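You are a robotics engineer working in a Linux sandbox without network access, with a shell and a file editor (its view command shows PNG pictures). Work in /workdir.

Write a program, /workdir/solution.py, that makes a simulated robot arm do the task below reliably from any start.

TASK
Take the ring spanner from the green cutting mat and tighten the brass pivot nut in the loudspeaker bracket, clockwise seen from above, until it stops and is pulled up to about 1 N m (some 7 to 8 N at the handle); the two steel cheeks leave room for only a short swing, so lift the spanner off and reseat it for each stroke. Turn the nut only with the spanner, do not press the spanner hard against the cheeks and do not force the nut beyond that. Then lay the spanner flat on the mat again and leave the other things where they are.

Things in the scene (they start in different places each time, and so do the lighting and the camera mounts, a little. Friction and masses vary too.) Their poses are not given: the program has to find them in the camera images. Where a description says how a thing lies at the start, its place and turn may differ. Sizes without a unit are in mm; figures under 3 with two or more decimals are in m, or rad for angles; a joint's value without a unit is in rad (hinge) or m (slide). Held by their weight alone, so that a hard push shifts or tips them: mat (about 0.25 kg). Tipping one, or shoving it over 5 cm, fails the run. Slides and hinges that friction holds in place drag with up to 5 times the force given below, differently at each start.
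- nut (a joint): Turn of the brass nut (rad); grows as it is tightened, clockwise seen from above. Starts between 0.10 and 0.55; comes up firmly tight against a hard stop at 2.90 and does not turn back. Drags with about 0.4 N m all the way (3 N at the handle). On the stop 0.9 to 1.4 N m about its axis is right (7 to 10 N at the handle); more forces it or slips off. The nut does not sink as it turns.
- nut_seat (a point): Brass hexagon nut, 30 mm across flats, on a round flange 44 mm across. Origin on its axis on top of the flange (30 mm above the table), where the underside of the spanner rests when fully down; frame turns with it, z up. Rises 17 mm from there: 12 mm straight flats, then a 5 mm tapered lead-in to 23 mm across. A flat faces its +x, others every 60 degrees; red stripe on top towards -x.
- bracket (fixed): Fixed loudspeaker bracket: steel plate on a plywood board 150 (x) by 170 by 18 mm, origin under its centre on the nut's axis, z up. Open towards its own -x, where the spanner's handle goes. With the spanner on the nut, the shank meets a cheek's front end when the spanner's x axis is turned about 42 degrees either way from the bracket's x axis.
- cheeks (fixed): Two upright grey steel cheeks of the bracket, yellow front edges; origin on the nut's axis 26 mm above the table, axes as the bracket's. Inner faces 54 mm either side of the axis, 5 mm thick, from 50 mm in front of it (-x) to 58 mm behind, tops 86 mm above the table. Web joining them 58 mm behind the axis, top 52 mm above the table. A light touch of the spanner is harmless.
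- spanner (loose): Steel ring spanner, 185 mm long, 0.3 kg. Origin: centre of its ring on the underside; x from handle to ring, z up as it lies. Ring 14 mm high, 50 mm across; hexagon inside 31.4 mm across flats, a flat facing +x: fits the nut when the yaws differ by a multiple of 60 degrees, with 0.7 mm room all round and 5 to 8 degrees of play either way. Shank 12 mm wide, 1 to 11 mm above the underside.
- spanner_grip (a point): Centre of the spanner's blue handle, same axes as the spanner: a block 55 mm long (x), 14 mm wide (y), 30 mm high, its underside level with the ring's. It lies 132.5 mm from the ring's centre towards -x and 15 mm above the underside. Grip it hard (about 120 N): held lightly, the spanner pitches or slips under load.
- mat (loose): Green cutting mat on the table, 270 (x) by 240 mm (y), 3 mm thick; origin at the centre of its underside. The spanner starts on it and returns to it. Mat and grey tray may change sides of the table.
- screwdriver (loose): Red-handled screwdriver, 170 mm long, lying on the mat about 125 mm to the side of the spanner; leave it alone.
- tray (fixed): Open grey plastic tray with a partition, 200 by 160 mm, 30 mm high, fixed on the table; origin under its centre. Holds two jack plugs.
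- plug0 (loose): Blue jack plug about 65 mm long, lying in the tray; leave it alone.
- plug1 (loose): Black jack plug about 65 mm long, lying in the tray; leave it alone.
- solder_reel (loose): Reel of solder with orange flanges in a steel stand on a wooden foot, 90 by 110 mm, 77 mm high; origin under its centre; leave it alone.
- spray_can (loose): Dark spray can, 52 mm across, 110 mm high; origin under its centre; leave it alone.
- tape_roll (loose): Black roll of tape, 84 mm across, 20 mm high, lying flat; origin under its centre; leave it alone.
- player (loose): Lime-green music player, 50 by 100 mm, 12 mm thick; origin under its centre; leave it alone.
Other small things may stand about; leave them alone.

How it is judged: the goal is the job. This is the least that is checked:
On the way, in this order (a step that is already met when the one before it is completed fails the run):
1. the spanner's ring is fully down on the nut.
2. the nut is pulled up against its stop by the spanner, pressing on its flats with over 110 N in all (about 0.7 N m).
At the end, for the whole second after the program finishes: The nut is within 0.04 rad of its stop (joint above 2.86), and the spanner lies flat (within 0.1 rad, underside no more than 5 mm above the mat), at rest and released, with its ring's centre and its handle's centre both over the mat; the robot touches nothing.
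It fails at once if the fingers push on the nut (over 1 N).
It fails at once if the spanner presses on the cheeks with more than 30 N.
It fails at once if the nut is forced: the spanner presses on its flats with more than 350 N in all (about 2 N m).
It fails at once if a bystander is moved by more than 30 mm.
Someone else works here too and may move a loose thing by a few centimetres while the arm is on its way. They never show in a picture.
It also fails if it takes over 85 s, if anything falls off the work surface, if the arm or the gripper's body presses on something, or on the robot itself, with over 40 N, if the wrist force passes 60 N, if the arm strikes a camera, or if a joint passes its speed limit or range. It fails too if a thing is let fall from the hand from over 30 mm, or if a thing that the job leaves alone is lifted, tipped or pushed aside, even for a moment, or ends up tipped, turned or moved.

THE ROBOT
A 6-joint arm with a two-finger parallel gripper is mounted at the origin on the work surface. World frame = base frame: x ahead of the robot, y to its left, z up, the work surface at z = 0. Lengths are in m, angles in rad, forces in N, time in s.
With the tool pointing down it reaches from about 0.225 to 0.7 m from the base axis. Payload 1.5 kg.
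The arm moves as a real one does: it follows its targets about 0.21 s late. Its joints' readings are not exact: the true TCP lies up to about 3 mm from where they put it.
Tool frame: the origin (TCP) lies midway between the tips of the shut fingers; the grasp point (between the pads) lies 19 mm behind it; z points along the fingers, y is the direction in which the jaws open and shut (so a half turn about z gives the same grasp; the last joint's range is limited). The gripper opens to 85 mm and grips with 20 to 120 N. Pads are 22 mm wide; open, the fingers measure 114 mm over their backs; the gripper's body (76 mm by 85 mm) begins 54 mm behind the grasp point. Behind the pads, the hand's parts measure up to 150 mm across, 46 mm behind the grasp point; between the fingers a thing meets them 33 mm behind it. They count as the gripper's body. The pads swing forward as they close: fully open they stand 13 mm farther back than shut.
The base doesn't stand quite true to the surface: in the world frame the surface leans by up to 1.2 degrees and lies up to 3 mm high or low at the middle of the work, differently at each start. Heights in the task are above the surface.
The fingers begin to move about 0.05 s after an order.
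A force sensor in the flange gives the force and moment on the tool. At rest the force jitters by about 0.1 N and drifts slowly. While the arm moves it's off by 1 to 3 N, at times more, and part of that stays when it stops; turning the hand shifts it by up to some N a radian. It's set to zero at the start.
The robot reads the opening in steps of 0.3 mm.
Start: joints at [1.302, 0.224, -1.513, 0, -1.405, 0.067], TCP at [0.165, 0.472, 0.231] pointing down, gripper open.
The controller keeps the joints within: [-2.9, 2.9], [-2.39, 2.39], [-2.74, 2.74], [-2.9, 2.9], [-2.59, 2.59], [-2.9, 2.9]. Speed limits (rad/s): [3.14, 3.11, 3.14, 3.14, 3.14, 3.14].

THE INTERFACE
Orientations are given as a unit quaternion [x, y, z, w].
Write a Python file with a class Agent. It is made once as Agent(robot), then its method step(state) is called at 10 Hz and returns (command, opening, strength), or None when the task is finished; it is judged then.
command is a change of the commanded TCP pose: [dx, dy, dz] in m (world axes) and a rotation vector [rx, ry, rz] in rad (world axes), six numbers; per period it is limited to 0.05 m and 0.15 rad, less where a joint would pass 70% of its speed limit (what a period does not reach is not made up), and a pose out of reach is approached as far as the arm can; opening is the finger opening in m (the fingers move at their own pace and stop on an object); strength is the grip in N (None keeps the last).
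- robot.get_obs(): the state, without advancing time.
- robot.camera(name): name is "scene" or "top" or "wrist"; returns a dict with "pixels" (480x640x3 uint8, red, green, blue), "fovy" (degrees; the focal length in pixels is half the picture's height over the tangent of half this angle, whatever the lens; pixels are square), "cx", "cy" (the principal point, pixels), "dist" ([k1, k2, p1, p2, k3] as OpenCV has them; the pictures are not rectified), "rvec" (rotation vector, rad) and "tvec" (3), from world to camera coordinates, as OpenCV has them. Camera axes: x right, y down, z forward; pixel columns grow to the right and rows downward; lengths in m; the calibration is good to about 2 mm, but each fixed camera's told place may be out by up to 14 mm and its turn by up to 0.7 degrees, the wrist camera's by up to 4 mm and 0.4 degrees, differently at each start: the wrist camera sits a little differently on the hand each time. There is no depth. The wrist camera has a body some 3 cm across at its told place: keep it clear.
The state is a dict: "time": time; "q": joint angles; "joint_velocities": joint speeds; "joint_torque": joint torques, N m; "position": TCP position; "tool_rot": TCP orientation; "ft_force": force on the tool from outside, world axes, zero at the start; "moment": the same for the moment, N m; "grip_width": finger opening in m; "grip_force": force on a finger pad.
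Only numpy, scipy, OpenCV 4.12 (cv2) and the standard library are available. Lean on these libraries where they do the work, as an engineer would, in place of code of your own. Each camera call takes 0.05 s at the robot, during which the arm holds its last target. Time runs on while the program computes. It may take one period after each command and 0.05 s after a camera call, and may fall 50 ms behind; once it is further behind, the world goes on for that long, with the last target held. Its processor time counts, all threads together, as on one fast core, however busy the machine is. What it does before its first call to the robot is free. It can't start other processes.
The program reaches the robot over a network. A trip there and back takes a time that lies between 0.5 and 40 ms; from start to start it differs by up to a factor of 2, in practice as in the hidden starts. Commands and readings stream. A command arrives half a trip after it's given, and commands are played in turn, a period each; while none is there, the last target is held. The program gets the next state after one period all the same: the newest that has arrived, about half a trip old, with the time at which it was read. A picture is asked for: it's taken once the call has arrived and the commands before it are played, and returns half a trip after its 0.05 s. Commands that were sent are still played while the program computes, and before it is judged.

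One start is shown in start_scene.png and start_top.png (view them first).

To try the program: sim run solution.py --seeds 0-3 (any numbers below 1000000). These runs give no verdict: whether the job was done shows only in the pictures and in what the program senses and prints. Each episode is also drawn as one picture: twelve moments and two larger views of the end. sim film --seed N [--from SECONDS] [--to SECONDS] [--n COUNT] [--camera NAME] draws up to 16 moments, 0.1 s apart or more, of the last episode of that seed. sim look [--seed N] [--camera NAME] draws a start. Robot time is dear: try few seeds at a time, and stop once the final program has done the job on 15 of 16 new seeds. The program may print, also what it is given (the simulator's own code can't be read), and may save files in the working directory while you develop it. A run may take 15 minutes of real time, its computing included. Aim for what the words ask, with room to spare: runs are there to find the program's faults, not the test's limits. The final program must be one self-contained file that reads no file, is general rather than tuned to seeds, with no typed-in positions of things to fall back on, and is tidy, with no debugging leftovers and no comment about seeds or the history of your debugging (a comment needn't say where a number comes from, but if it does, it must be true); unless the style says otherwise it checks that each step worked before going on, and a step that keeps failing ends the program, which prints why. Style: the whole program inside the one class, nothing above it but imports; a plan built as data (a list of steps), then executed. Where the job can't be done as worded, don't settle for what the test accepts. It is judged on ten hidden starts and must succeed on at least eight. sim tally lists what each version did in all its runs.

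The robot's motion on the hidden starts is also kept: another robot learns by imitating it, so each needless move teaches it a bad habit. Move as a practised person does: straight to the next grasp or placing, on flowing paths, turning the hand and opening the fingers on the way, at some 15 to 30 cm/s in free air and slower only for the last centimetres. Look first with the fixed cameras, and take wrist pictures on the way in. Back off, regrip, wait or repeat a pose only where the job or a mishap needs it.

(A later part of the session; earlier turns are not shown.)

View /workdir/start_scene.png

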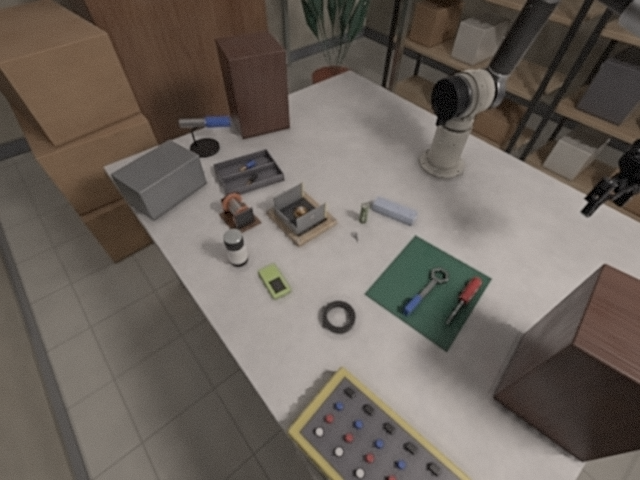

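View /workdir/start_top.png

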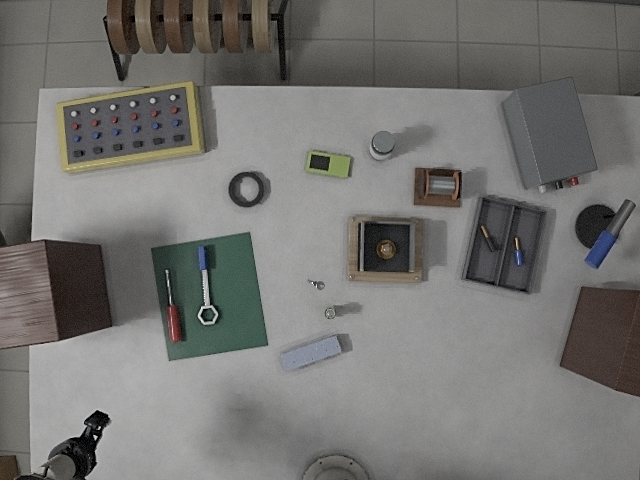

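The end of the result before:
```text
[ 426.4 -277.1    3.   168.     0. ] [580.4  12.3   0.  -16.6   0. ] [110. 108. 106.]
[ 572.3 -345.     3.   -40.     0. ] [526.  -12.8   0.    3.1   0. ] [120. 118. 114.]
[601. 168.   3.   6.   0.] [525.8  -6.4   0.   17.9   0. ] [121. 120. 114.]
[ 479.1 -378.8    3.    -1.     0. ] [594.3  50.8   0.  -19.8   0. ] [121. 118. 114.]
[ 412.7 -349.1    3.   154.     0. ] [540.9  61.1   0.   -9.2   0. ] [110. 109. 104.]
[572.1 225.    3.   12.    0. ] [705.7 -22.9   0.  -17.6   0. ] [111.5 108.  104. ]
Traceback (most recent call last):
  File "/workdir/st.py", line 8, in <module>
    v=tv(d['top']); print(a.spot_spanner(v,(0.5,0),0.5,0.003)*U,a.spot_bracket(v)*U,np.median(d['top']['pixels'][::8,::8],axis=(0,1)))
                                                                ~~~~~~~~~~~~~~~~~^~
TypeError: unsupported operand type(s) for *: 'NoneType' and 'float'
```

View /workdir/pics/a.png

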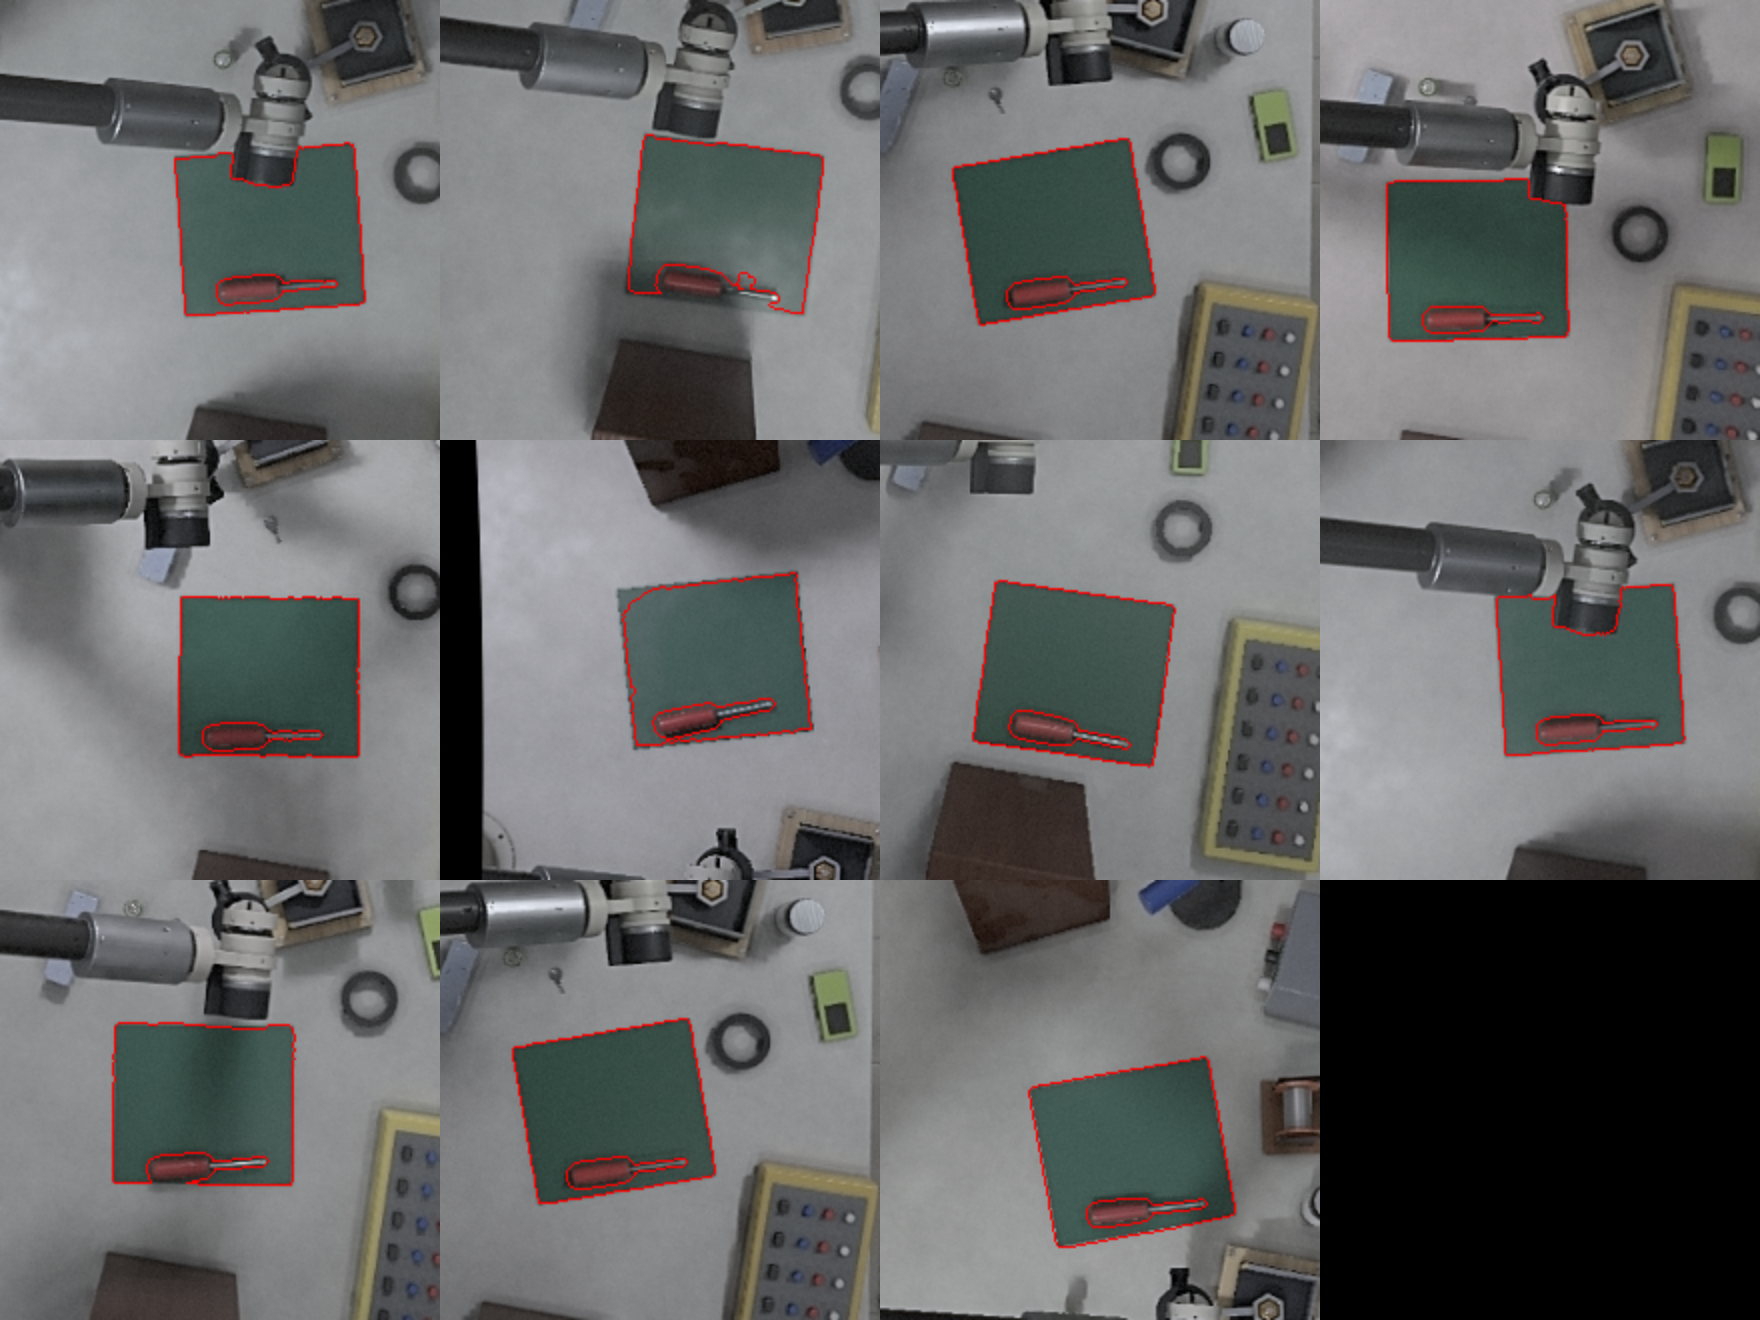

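```bash
cd /workdir && cat solution.py && cat st.py mt.py dev_tail.py
```

```text
import cv2
import numpy as np
from scipy.optimize import least_squares
from scipy.spatial.transform import Rotation


class Agent:
    """Tightens the bracket's nut with the ring spanner and lays the spanner back on the mat.

    A pose is (x, y, z, yaw, dip), dip being the nose-down pitch. The hand's frame is the tool's
    with z turned upwards; its x axis, the wrist camera's side, points at the held spanner's ring.
    Steps are generators that yield once per period and return None, or what went wrong.
    """

    PERIOD = 0.1
    TRIES = 3
    TCP = (0.0, 0.0, 0.0)

    SPEED = 0.28
    TURN_RATE = 1.25
    MAX_TURN = 0.14                 # per period
    CREEP = 0.007
    STROKE_RATE = np.radians(45)
    PULL_RATE = np.radians(1.0)
    GIVE = np.array([6e-5, 1.2e-4])  # m per N and period, along and across the spanner
    WRIST_RANGE = 2.86

    GRIP_FORCE = 120.0
    WIDE_OPENING = 0.085
    GRIP_OPENING = 0.036
    GRIP_HEIGHT = 0.008
    GRIP_TO_RING = 0.1325
    RING_STIFFNESS = 3000.0         # N/m, of the held ring against an upward push
    SENSOR_HEIGHT = 0.193           # of the force sensor above the held ring

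    MAT_HEIGHT = 0.003
    SEAT_HEIGHT = 0.030
    FLANGE_DOUBT = 0.005            # a touch higher than this above the seen flange is the lead-in
    WORK_HEIGHT = 0.001             # heights of the ring above the nut's seat
    CLEAR_OF_NUT = 0.031
    CLEAR_OF_CHEEKS = 0.080
    WORK_DIP = 0.02                 # keeps the handle's end above things as high as the seat
    LOOK_DIP = -0.25                # lets the wrist camera see as far ahead as the ring
    MAX_LEAN = np.radians(1.2)

    SWING = np.radians(36.5)        # either side of the bracket's axis
    LAG = np.radians(9.5)            # of the turning nut behind the hand: play and flex
    STRIPE_AT_STOP = np.radians(169.5) # the tight nut's stripe, from the bracket's x axis
    TURN_AT_START = (2.35, 2.80)    # least and most that is left to the stop
    STOP_DOUBT = np.radians(2.5)
    TIGHT_TORQUE = 1.0
    JAM_TORQUE = 1.7

    # Colour weights (red, green, blue) in which a part is brighter than what surrounds it.
    STEEL = (1.0, -0.5, 0.0)
    BLUE = (-0.7, -0.3, 1.0)
    BRASS = (0.8, 0.2, -0.8)
    WOOD = (1.0, 0.0, -1.0)
    GREY = (0.33, 0.34, 0.33)

    def __init__(self, robot):
        self.robot = robot
        self.state = None
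        self.command = None         # the hand's pose as commanded so far
        self.queue = []             # its changes in the periods to come
        self.opening = self.WIDE_OPENING
        self.tare = np.zeros(6)
        self.ring = np.array([self.GRIP_TO_RING, 0, 0, 0, 0])  # the spanner in the hand's frame
        self.look_side = 1
        self.seat_point = None
        self.seat_felt = False
        self.make_outlines()
        self.plan = self.make_plan([])
        self.script = self.execute()

    # -------------------------------------------------------------------- plan

    def make_plan(self, strokes):
        """Steps as (name, action, arguments, step to resume from if it fails)."""
        plan = [("survey", self.survey, (), "survey"),
                ("reach", self.reach_spanner, (), "reach"),
                ("grip", self.grip_spanner, (), "reach"),
                ("sight the nut", self.sight_nut, (), "sight the nut")]
        for start, end, last in strokes:
            plan += [("seat", self.seat, (start,), "sight the nut"),
                     ("pull up", self.pull_up, (end,), "sight the nut") if last else
                     ("stroke", self.stroke, (end,), "sight the nut")]
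        return plan + [("lay down", self.lay_down, (), "lay down"),
                       ("let go", self.let_go, (), None)]

    def plan_strokes(self, flat, turn_left):
        """Strokes as (spanner's yaw at the start, at the end, whether it ends on the stop)."""
        axis, sixth = self.bracket[3], np.pi / 3
        strokes = []
        while True:
            start = axis + self.SWING - (axis + self.SWING - flat) % sixth
            room = start - self.LAG - (axis - self.SWING)
            if turn_left + self.STOP_DOUBT < room:
                return strokes + [(start, start - self.LAG - turn_left, True)]
            turn = min(room, turn_left - self.STOP_DOUBT)
            strokes.append((start, start - self.LAG - turn, False))
            flat, turn_left = start - turn, turn_left - turn

    def execute(self):
        failures = {}
        index = 0
        while index < len(self.plan):
            name, action, arguments, resume = self.plan[index]
            problem = yield from action(*arguments)
            if problem is None:
                index += 1
                continue
            failures[name] = failures.get(name, 0) + 1
            print(f"{self.state['time']:.1f} s: step '{name}' failed: {problem}")
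            if resume is None or failures[name] >= self.TRIES:
                print("Giving up.")
                return
            index = [step[0] for step in self.plan].index(resume)
        print("Done: the nut is tight and the spanner is back on the mat.")

    def step(self, state):
        self.state = state
        if self.command is None:
            self.command = self.hand_pose()
        try:
            next(self.script)
        except StopIteration:
            return None
        before = self.matrix(self.command)
        if self.queue:
            # The controller drops what exceeds its limits, so too large a change is spread out.
            change = self.queue.pop(0)
            share = self.MAX_TURN / max(np.linalg.norm(change[3:]), self.MAX_TURN)
            self.command = self.command + share * change
            if share < 1:
                self.queue[:1] = [sum(self.queue[:1], (1 - share) * change)]
        after = self.matrix(self.command)
        turn = Rotation.from_matrix(after[:3, :3] @ before[:3, :3].T).as_rotvec()
        return np.append(after[:3, 3] - before[:3, 3], turn), self.opening, self.GRIP_FORCE

    # ------------------------------------------------------------------- steps

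    def survey(self):
        """Find things with the top camera, and calibrate the wrist camera on the open fingers."""
        yield
        top = self.top_view()
        wrist = self.as_view(self.robot.camera("wrist"))
        told = wrist["T"] = wrist["T"] @ self.hand()
        pads, share = self.fit(wrist, self.pads_outline, np.zeros(5), (20, 6, 2))
        if share < 0.6:
            return "the finger pads do not show in the wrist camera"
        self.mount = told @ self.matrix(pads)
        self.mount_fix = self.mount @ np.linalg.inv(told)

        self.bracket = self.bracket_from_top = self.spot_bracket(top)
        self.spanner = self.spot_spanner(top, (0.5, 0), 0.5, self.MAT_HEIGHT)
        if self.bracket is None or self.spanner is None:
            return "the bracket or the spanner does not show in the top camera"
        x, y = self.state["position"][:2]
        self.arm_offset = np.hypot(x, y) * np.sin(self.state["q"][0] - np.arctan2(y, x))
        self.spanner[3] = self.choose_winding(top)
        self.look_side = np.sign(self.spanner[1] - self.bracket[1])
        return None

    def reach_spanner(self):
        """Come down on the handle, following it with the wrist camera in case it is moved."""
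        stations = [(0.04, 0.17), (0.015, 0.11), (0.0, 0.06)]
        height_known = False
        for look in range(len(stations) + self.TRIES):
            ahead, height = stations[min(look, len(stations) - 1)]
            goal = self.over_handle(ahead, height)
            # Half-closed fingers could hide a handle that is not yet centred.
            askew = abs(goal[3] - self.spanner[3])
            self.opening = self.WIDE_OPENING if look == 0 else self.GRIP_OPENING + 0.03 * askew
            self.move(goal, ramp=0.4, overlap=0.3)
            yield from self.wait(left=0.3)
            view = self.wrist_view()
            yield
            seen, whole = self.locate_spanner(view, height_known)
            if seen is None:
                self.move(self.over_handle(0, stations[0][1]))
                yield from self.wait()
                return "the spanner does not show in the wrist camera"
            height_known |= whole
            seen[3] = self.spanner[3] + self.wrap(seen[3] - self.spanner[3])
            self.spanner = seen
            off = self.over_handle(ahead, height) - goal
            if look >= len(stations) - 1 and np.linalg.norm(off[:2]) < 0.005 and abs(off[3]) < 0.1:
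                break
        else:
            return "the spanner does not lie still"
        self.move(self.over_handle(0, self.GRIP_HEIGHT), seconds=0.8, overlap=0.2)
        self.tare = self.wrench()
        if (yield from self.wait(after=0.2, unless=lambda: self.ring_force()[2] > 12)):
            self.halt()
            self.move(self.over_handle(0, stations[1][1]))
            yield from self.wait(left=0.2)
            return "the fingers came down on something"
        return None

    def grip_spanner(self):
        """Close on the handle, lift, and measure where the ring is in the hand."""
        askew = abs(self.spanner[3] - self.command[3]) > 0.03
        for _ in range(20):
            # Where the wrist's range leaves the hand askew, the fingers ease the spanner into line.
            slowly = askew and self.opening > 0.012
            self.opening = self.opening - 0.003 if slowly else 0.0
            yield
            if self.state["grip_force"] > 0.7 * self.GRIP_FORCE:
                break
        self.opening = 0.0
        if not self.holding():
            self.opening = self.GRIP_OPENING
            yield from self.wait(after=0.3)
            self.move(self.over_handle(0, 0.11))
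            yield from self.wait(left=0.2)
            return "the fingers did not close on the handle"
        depth = self.spanner[2] - self.state["position"][2]
        self.move(self.goal() + [0, 0, 0.15, 0, 0], ramp=0.4)
        yield from self.wait(left=0.6)
        view = dict(self.wrist_view(), T=self.mount)
        yield
        expected = np.array([self.GRIP_TO_RING, 0, depth, 0, 0])
        measured, share = self.fit(view, self.shank_outline, expected, (16, 5, 2), (0, 1, 3))
        self.ring = measured if share > 0.4 else expected
        return None

    def sight_nut(self):
        """Carry the spanner towards the bracket, measure the nut on the way in, plan the strokes."""
        # The nut must show to one side of the held shank; the camera sits right of the shank.
        aside = 0.085 if self.look_side > 0 else -0.06
        station = self.shifted([*self.bracket[:2], 0.16, self.bracket[3] + self.SWING / 3, 0], (-0.10, aside, 0))
        station[4] = self.LOOK_DIP
        self.move(station, overlap=0.5)
        for left in (0.3, 0.0, 0.0):
            yield from self.wait(left=left)
            view = self.wrist_view()
            yield
            nut = self.spot_nut(view, [*self.bracket[:2], self.SEAT_HEIGHT])
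            if nut is not None:
                break
            yield from self.wait(after=0.1)
        else:
            self.look_side = -self.look_side
            return "the nut is not in plain sight"
        if not self.holding():
            return "the spanner is no longer in the hand"
        board = np.array([*nut[:2], nut[2] - self.SEAT_HEIGHT, self.bracket[3], 0])
        fitted, share = self.fit(view, self.board_outline, board, (8, 2), (0, 1, 3))
        self.bracket = board
        if share > 0.3 and abs(fitted[3] - board[3]) < 0.05:
            self.bracket[3] = fitted[3]
        turn_left = self.wrap(nut[3] - self.bracket[3] - self.STRIPE_AT_STOP - np.pi / 2) + np.pi / 2
        least, most = self.TURN_AT_START if self.seat_point is None else (0, self.TURN_AT_START[1])
        if not least - 0.1 < turn_left < most + 0.1:
            return f"the stripe shows {turn_left:.2f} rad of turn left, which cannot be"
        self.seat_point = nut[:3].copy()
        self.seat_felt = False
        strokes = self.plan_strokes(nut[3], turn_left)
        self.plan = self.make_plan(strokes)
        self.move_ring(self.CLEAR_OF_CHEEKS, strokes[0][0], seconds=1.1, overlap=0.3)
        return None

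    def seat(self, yaw):
        """Bring the ring over the nut, in line with its flats, and lower it onto the flange."""
        if self.seat_felt:
            self.move_ring(self.CLEAR_OF_NUT, yaw, seconds=1.3, ramp=0.4, overlap=0.2)
        else:
            self.move_ring(self.CLEAR_OF_NUT, yaw, seconds=0.7, overlap=0.4)
        yield from self.wait()
        if not (yield from self.wait(after=1.0, unless=self.in_line)):
            self.command = self.hand_pose()
            self.move_ring(self.CLEAR_OF_NUT, yaw, seconds=0.4)
            yield from self.wait(after=0.3)
        problem = yield from self.lower_ring(yaw)
        if problem is not None:
            yield from self.withdraw()
        return problem

    def stroke(self, end):
        """Turn the nut as far as the cheeks allow, then lift the ring off."""
        problem, _ = yield from self.turn_to(end)
        if problem is None:
            self.unseat()
            yield from self.wait(left=0.2)
        return problem

    def pull_up(self, stop):
        """Turn the nut to just short of its stop, then feel for the stop and pull up against it."""
        problem, drag = yield from self.turn_to(stop + self.STOP_DOUBT)
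        if problem is not None:
            return problem
        tight = max(self.TIGHT_TORQUE, drag + 0.1)
        last = max(stop - 3 * self.STOP_DOUBT, self.bracket[3] - self.SWING)
        while self.torque() < tight and self.command[3] + self.ring[3] > last:
            self.move_ring(self.WORK_HEIGHT, self.goal()[3] + self.ring[3] - self.PULL_RATE * self.PERIOD, seconds=self.PERIOD)
            yield
        peak, late = self.torque(), stop - self.spanner_yaw()
        if peak < tight:
            yield from self.withdraw()
            return "the nut did not come up against its stop"
        self.unseat()
        for _ in range(4):
            yield
            peak = max(peak, self.torque())
        print(f"Nut dragged with {drag:.2f} N m and was pulled up to {peak:.2f} N m, "
              f"{np.degrees(late):+.1f} degrees from where its stop was expected.")
        yield from self.wait(left=0.4)
        return None

    def lay_down(self):
        """Carry the spanner to the freest part of the mat and lower it until it touches."""
        self.move(self.at_height(0.125), about=self.ring[:3], ramp=0.4, overlap=0.4)
        yield
        view = self.top_view()
        yield
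        place = self.choose_place(view)
        # The ring's touch is soft and the handle's hard: dip so that the ring lands first on any lean.
        place[4] = 0.005 + 2 * self.MAX_LEAN * abs(np.sin((place[3] - self.spanner[3]) / 2))
        self.move(place + [0, 0, 0.11, 0, 0], about=self.ring[:3], overlap=0.3)
        self.move(place + [0, 0, 0.005, 0, 0], about=self.ring[:3], seconds=1.1, overlap=0.5)
< truncated lines 322-619 >
...ure laid on a level square (columns along x, rows along y), and its corner."""
        corner = np.asarray(centre[:2]) - half
        to_camera = view["T"][:3] @ [[cell, 0, corner[0]], [0, cell, corner[1]], [0, 0, height], [0, 0, 1]]
        size = (int(2 * half / cell),) * 2
        maps = cv2.initUndistortRectifyMap(view["K"], view["dist"], np.linalg.inv(to_camera),
                                           np.eye(3), size, cv2.CV_32FC1)
        return cv2.remap(view["pixels"], *maps, cv2.INTER_LINEAR).astype(np.float32), corner

    @staticmethod
    def sample(image, points):
        return cv2.remap(image, np.asarray(points, np.float32), None, cv2.INTER_LINEAR)

    @staticmethod
    def edge(start, end, count, colour):
        """Rows (point, direction, colour) along an edge given in mm, brighter on its left."""
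        start, end = np.array(start) / 1000, np.array(end) / 1000
        points = np.linspace(start, end, 2 * count + 3)[2:-1:2]
        direction = (end - start) / np.linalg.norm(end - start)
        return np.hstack([points, np.tile([*direction, *colour], (count, 1))])

    @classmethod
    def polygon(cls, sides, across, height, count, colour):
        """The edges of a regular polygon with a flat facing +x, brighter inside."""
        turn = (np.arange(sides + 1) - 0.5) * 2 * np.pi / sides
        radius = across / 2 / np.cos(np.pi / sides)
        corners = np.c_[radius * np.cos(turn), radius * np.sin(turn), np.full(sides + 1, height)]
        return np.vstack([cls.edge(a, b, count, colour) for a, b in zip(corners, corners[1:])])

    def make_outlines(self):
        edge, polygon = self.edge, self.polygon
        dark = np.negative(self.GREY)
        self.shank_outline = np.vstack([
            edge((-103, -5.8, 11), (-25, -5.8, 11), 20, self.STEEL),
            edge((-25, 5.8, 11), (-103, 5.8, 11), 20, self.STEEL),
            edge((-105, 5, 11), (-105, -5, 11), 6, np.negative(self.BLUE))])
        self.spanner_outline = np.vstack([
            self.shank_outline,
            edge((-160, 5, 30), (-160, -5, 30), 6, self.BLUE),
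            polygon(6, 43.4, 14, 4, self.STEEL),
            polygon(6, 31.4, 14, 4, np.negative(self.STEEL))])
        self.flange_outline = polygon(48, 44, 0, 1, self.BRASS)
        self.hexagon_outline = polygon(6, 23, 17, 6, self.GREY)
        self.cheeks_outline = np.vstack([
            edge((-45, y - 2.5, 86), (55, y - 2.5, 86), 16, self.GREY) for y in (-56.5, 56.5)] + [
            edge((55, y + 2.5, 86), (-45, y + 2.5, 86), 16, self.GREY) for y in (-56.5, 56.5)])
        self.board_outline = np.vstack([
            edge((-75, 85, 18), (-75, -85, 18), 40, self.WOOD),
            edge((-75, -85, 18), (75, -85, 18), 20, self.WOOD),
            edge((75, 85, 18), (-75, 85, 18), 20, self.WOOD)])
        self.pads_outline = np.vstack([
            edge((8.2, 42.7, 13), (8.2, 49, 13), 8, dark), edge((8.2, -49, 13), (8.2, -42.7, 13), 8, dark),
            edge((-8, 42.7, 13), (6, 42.7, 13), 8, dark), edge((6, -42.7, 13), (-8, -42.7, 13), 8, dark),
            edge((-11, 42.7, 36), (-11, 42.7, 18), 8, dark), edge((-11, -42.7, 18), (-11, -42.7, 36), 8, dark)])

    def edge_profiles(self, view, pose, outline, reach):
        """For each outline point: its pixel, its normal and the contrast across the edge."""
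        pixels = self.project(view, pose, outline[:, :3].copy())
        along = self.project(view, pose, outline[:, :3] + 1e-4 * outline[:, 3:6]) - pixels
        along /= np.linalg.norm(along, axis=1, keepdims=True)
        normals = np.c_[-along[:, 1], along[:, 0]]
        steps = np.arange(-reach - 1, reach + 1.1, 0.5)
        lines = pixels[:, None] + steps[:, None] * normals[:, None]
        colours = sum(self.sample(view["pixels"], lines + k * along[:, None]).astype(float) for k in (-1, 0, 1))
        values = np.einsum("nsc,nc->ns", colours / 3, outline[:, 6:])
        contrast = values[:, :-3] + values[:, 1:-2] - values[:, 2:-1] - values[:, 3:]
        seen = np.all((lines > 1) & (lines < np.array(view["pixels"].shape[1::-1]) - 2), axis=(1, 2))
        return pixels, normals, contrast * seen[:, None] / 2

    def fit(self, view, outline, pose, reaches, free=(0, 1, 2, 3)):
        """Pull an outline onto the picture's edges, searching `reaches` pixels in turn.

        Only the `free` parts of the pose change. Returns the pose, and the share of the
        visible outline that has an edge within a pixel.
        """
        pose = np.array(pose, float)
        units = np.diag([1e-3, 1e-3, 3e-3, 1e-2, 1e-2])[:, list(free)]
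        for reach in reaches:
            pixels, normals, contrast = self.edge_profiles(view, pose, outline, reach)
            rows, peak = np.arange(len(outline)), 1 + contrast[:, 1:-1].argmax(axis=1)
            before, top, after = (contrast[rows, peak + k] for k in (-1, 0, 1))
            fine = np.clip((before - after) / np.minimum(2 * (before - 2 * top + after), -1e-6), -0.5, 0.5)
            edges = pixels + normals * (peak + fine - (contrast.shape[1] - 1) / 2)[:, None] / 2
            found = top > 4
            if found.sum() < 12:
                return pose, 0.0

            def misses(change):
                drawn = self.project(view, pose + units @ change, outline[found, :3])
                return np.append(np.sum((drawn - edges[found]) * normals[found], axis=1), 0.05 * change)

            result = least_squares(misses, np.zeros(len(free)), loss="soft_l1" if reach > 3 else "cauchy",
                                   f_scale=0.6, max_nfev=10, xtol=1e-3)
            pose = pose + units @ result.x
        return pose, np.sum(np.abs(result.fun[:found.sum()]) < 1) / contrast.any(axis=1).sum()

    @staticmethod
    def strongest(mask, weight):
        """The connected patch of a mask that holds the most weight."""
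        count, labels = cv2.connectedComponents(mask.astype(np.uint8))
        totals = np.bincount(labels[mask], weight[mask], count)
        return mask & (labels == totals.argmax())

    def mat_area(self, plan):
        """Masks of the bare mat and of the whole mat. Glare adds white, so colours are told by differences."""
        red, green, blue = cv2.split(cv2.blur(plan, (3, 3)))
        tinted = (green > red + 6) & (blue > red + 2) & (green > blue + 1)
        thin_and_bright = cv2.morphologyEx(red, cv2.MORPH_TOPHAT, np.ones((7, 7))) > 12
        bare = self.strongest(tinted & ~thin_and_bright, green - blue)
        whole = np.zeros(bare.shape, np.uint8)
        if bare.any():
            cv2.fillConvexPoly(whole, cv2.convexHull(cv2.findNonZero(bare.astype(np.uint8))), 1)
        return bare, whole

    def spot_spanner(self, view, centre, half, floor):
        """Rough pose of the spanner: a blue patch on the mat, and a steel strip leading from it."""
        cell = 0.002
        plan, corner = self.plan_view(view, centre, floor + 0.011, half, cell)
        whole = self.mat_area(plan)[1]
        red, green, blue = cv2.split(self.plan_view(view, centre, floor + 0.025, half, cell)[0])
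        blueness = blue - np.maximum(red, green)
        on_mat = cv2.dilate(whole, np.ones((15, 15))) > 0
        handle = self.strongest(on_mat & (blueness > 0.12 * blue + 4), blueness)
        if handle.sum() * cell ** 2 < 3e-4:
            return None
        grip = np.argwhere(handle).mean(axis=0)[::-1]
        steel = cv2.blur(plan @ np.float32(self.STEEL), (3, 3))
        yaws = np.radians(np.arange(-180, 180))
        along = np.c_[np.cos(yaws), np.sin(yaws)][:, None]
        strip = grip + along * np.arange(0.036, 0.104, cell)[:, None] / cell
        aside = along[..., ::-1] * [-1, 1] * 0.012 / cell
        ridge = self.sample(steel, strip) - np.maximum(self.sample(steel, strip + aside),
                                                       self.sample(steel, strip - aside))
        yaw = yaws[np.sort(ridge, axis=1)[:, 3:].mean(axis=1).argmax()]
        return self.shifted([*(corner + grip * cell), floor, yaw, 0], (self.GRIP_TO_RING, 0, 0))

    def locate_spanner(self, view, height_known):
        """The lying spanner's pose from a close view, or None, and whether its ring is in the picture."""
        grip = self.shifted(self.spanner, (-self.GRIP_TO_RING, 0, 0))
        rough = self.spot_spanner(view, grip, 0.2, grip[2])
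        if rough is None:
            return None, False
        free = (0, 1, 3) if height_known else (0, 1, 2, 3)
        pose, share = self.fit(view, self.spanner_outline, rough, (18, 5, 2), free)
        if share < 0.45 or abs(pose[2] - self.MAT_HEIGHT) > 0.025:
            return None, False
        return pose, self.project(view, pose, np.zeros((1, 3)))[0, 1] > 0

    def spot_bracket(self, view):
        """Pose of the bracket: a brass disc on a dull plate on a wooden board, open towards the robot."""
        cell = 0.003
        plan, corner = self.plan_view(view, (0.5, 0), self.SEAT_HEIGHT, 0.4, cell)
        warmth = (plan[..., 0] - plan[..., 2]) / (plan.sum(axis=2) + 30)
        radius = np.hypot(*np.mgrid[-30:31, -30:31]) * cell

        def ring_mean(image, inner, outer):
            ring = (radius >= inner) & (radius < outer)
            return cv2.filter2D(image, -1, ring / ring.sum())

        score = np.minimum(ring_mean(warmth, 0, 0.019), 3 * ring_mean(warmth, 0.066, 0.082))
        score -= 2 * ring_mean(np.abs(warmth), 0.028, 0.044)
        _, best, _, where = cv2.minMaxLoc(score)
        if best < 0.02:
            return None
        centre = corner + np.array(where) * cell
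        facing = np.arctan2(centre[1], centre[0])
        poses = [np.array([*centre, 0, yaw, 0]) for yaw in facing + np.radians(np.arange(-60, 61, 3))]
        contrast = [self.edge_profiles(view, pose, self.cheeks_outline, 1)[2].max(axis=1).mean() for pose in poses]
        return self.fit(view, self.cheeks_outline, poses[np.argmax(contrast)], (2, 1), (0, 1, 3))[0]

    def spot_nut(self, view, near):
        """The nut's seat and the yaw of its stripe from a close view; None if not in plain sight."""
        cell = 0.001
        plan, corner = self.plan_view(view, near, near[2], 0.07, cell)
        brass = (plan[..., 0] - plan[..., 2] > 0.15 * plan.sum(axis=2) + 3).astype(np.float32)
        radius = np.hypot(*np.mgrid[-30:31, -30:31]) * cell
        disc, surround = radius < 0.022, (radius > 0.024) & (radius < 0.030)
        _, best, _, where = cv2.minMaxLoc(cv2.filter2D(brass, -1, disc / disc.sum() - surround / surround.sum()))
        if best < 0.5:
            return None
        pose, share = self.fit(view, self.flange_outline, [*(corner + np.array(where) * cell), near[2], 0, 0],
                               (6, 2), (0, 1, 2))
        if share < 0.75:
            return None
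        poses = [np.append(pose[:3], [yaw, 0]) for yaw in np.radians(np.arange(0, 60, 3))]
        contrast = [self.edge_profiles(view, trial, self.hexagon_outline, 1)[2].max(axis=1).mean() for trial in poses]
        top, share = self.fit(view, self.hexagon_outline, poses[np.argmax(contrast)], (2, 1.5), (0, 1, 3))
        flats = np.arange(6) * np.pi / 3
        patch = [(radius, aside) for radius in (0.008, 0.009, 0.010) for aside in (-0.12, 0, 0.12)]
        spots = np.array([(radius * np.cos(flat + aside), radius * np.sin(flat + aside), 0.017)
                          for flat in flats for radius, aside in patch])
        colours = self.sample(view["pixels"], self.project(view, top, spots).reshape(6, -1, 2))
        redness = np.sort(colours[..., 0] / (colours[..., 1] + 1.0), axis=1)[:, -3:].mean(axis=1)
        if share < 0.5 or redness.max() < 1.04 * np.sort(redness)[-2]:
            return None
        return np.append(pose[:3], [top[3] + flats[redness.argmax()], 0])
from l3 import *
from wb import tv
from top_dev import D
import glob,cv2
np.set_printoptions(precision=1,suppress=True); U=np.array([1e3,1e3,1e3,57.3,1])
a=A(None); ims=[]
for d in D:
    v=tv(d['top']); print(a.spot_spanner(v,(0.5,0),0.5,0.003)*U,a.spot_bracket(v)*U,np.median(d['top']['pixels'][::8,::8],axis=(0,1)))
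    plan,c=a.plan_view(v,(0.5,0),0.014,0.5,0.002); b,w=a.mat_area(plan); im=plan[:,:,::-1].astype(np.uint8).copy(); cv2.drawContours(im,cv2.findContours(b.astype(np.uint8),cv2.RETR_LIST,1)[0],-1,(0,0,255),1); ims.append(im[:,100:400])
cv2.imwrite('pics/b.png',np.vstack([np.hstack(ims[i:i+6]+[ims[0]*0]*(6-len(ims[i:i+6]))) for i in range(0,16,6)]))
for n in sorted(glob.glob('old/g_*')):
    log,pics=load(n); a=A(None); it=iter([p[3] for p in pics[:2]])
    class R:
        def camera(s,n): return next(it)
    a.robot=R(); a.state=pics[0][4]; list(a.survey()); out=[]
    for p in pics:
        if 'reach' in p[1]:
            v=a.as_view(p[3]); v['T']=a.mount_fix@v['T']; r=a.locate_spanner(v,False)[0]; out.append(None if r is None else (r*U)[:4])
    print(*out)
from l3 import *
from wb import tv
import glob,cv2
a=A(None); ims=[]
for n in sorted(glob.glob('ex/g_*')+glob.glob('old/g_*')):
    log,pics=load(n); p=[p for p in pics if 'lay' in p[1]]
    if not p: continue
    s=a.spot_spanner(a.as_view(pics[0][3]),(0.5,0),0.5,0.003); plan,c=a.plan_view(tv(p[0][3]),s,0.003,0.33,0.003); b,w=a.mat_area(plan)
    im=plan[:,:,::-1].astype(np.uint8).copy(); cv2.drawContours(im,cv2.findContours(b.astype(np.uint8),cv2.RETR_LIST,1)[0],-1,(0,0,255),1); ims.append(cv2.resize(im,(440,440)))
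    if '639' in n: print(plan[90:130:6,70:150:8].astype(int).reshape(7,-1))
while len(ims)%4: ims.append(ims[0]*0)
cv2.imwrite('pics/a.png',np.vstack([np.hstack(ims[i:i+4]) for i in range(0,len(ims),4)]))

import pickle as _pk, os as _os
_Base=Agent
class Agent(_Base):
    def __init__(s,robot):
        super().__init__(robot); s.f=None; s.buf=[]; s.tag=''; np.set_printoptions(precision=1,suppress=True)
        cam=robot.camera
        class P:
            def camera(_,n):
                c=cam(n); s.buf.append(('pic',s.tag,n,c,s.state)); return c
        s.robot=P()
    def make_plan(s,strokes):
        def w(name,a):
            def g(*x):
                s.tag=name; return (yield from a(*x))
            return g
        if strokes: print('%.1f strokes'%s.state['time'],np.degrees(np.array(strokes)[:,:2]-s.bracket[3]).ravel(),'bracket yaw %.1f top %.1f'%(np.degrees(s.bracket[3]),np.degrees(s.bracket_from_top[3])),'seat',s.seat_point*1e3,'ring',s.ring*[1e3,1e3,1e3,57.3,1])
        return [(n,w(n,a),x,r) for n,a,x,r in super().make_plan(strokes)]
    def locate_spanner(s,v,k):
        r=super().locate_spanner(v,k); U=np.array([1e3,1e3,1e3,57.3,1]); print('%.1f spanner'%s.state['time'],s.spanner*U,'->',None if r[0] is None else r[0]*U,r[1],'z %.3f'%s.state['position'][2]); return r
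    def step(s,st):
        r=super().step(st); s.buf.append((s.tag,st,s.command,s.hand(),s.wrench()-s.tare,s.ring.copy()))
        if s.f is None and getattr(s,'bracket',None) is not None:
            n='ex/g_%d_%d.pkl'%tuple(s.bracket[:2]*1e3); print(n); s.f=open(n,'wb')
        if s.f:
            for b in s.buf: _pk.dump(b,s.f)
            s.buf=[]; s.f.flush()
        return r
```

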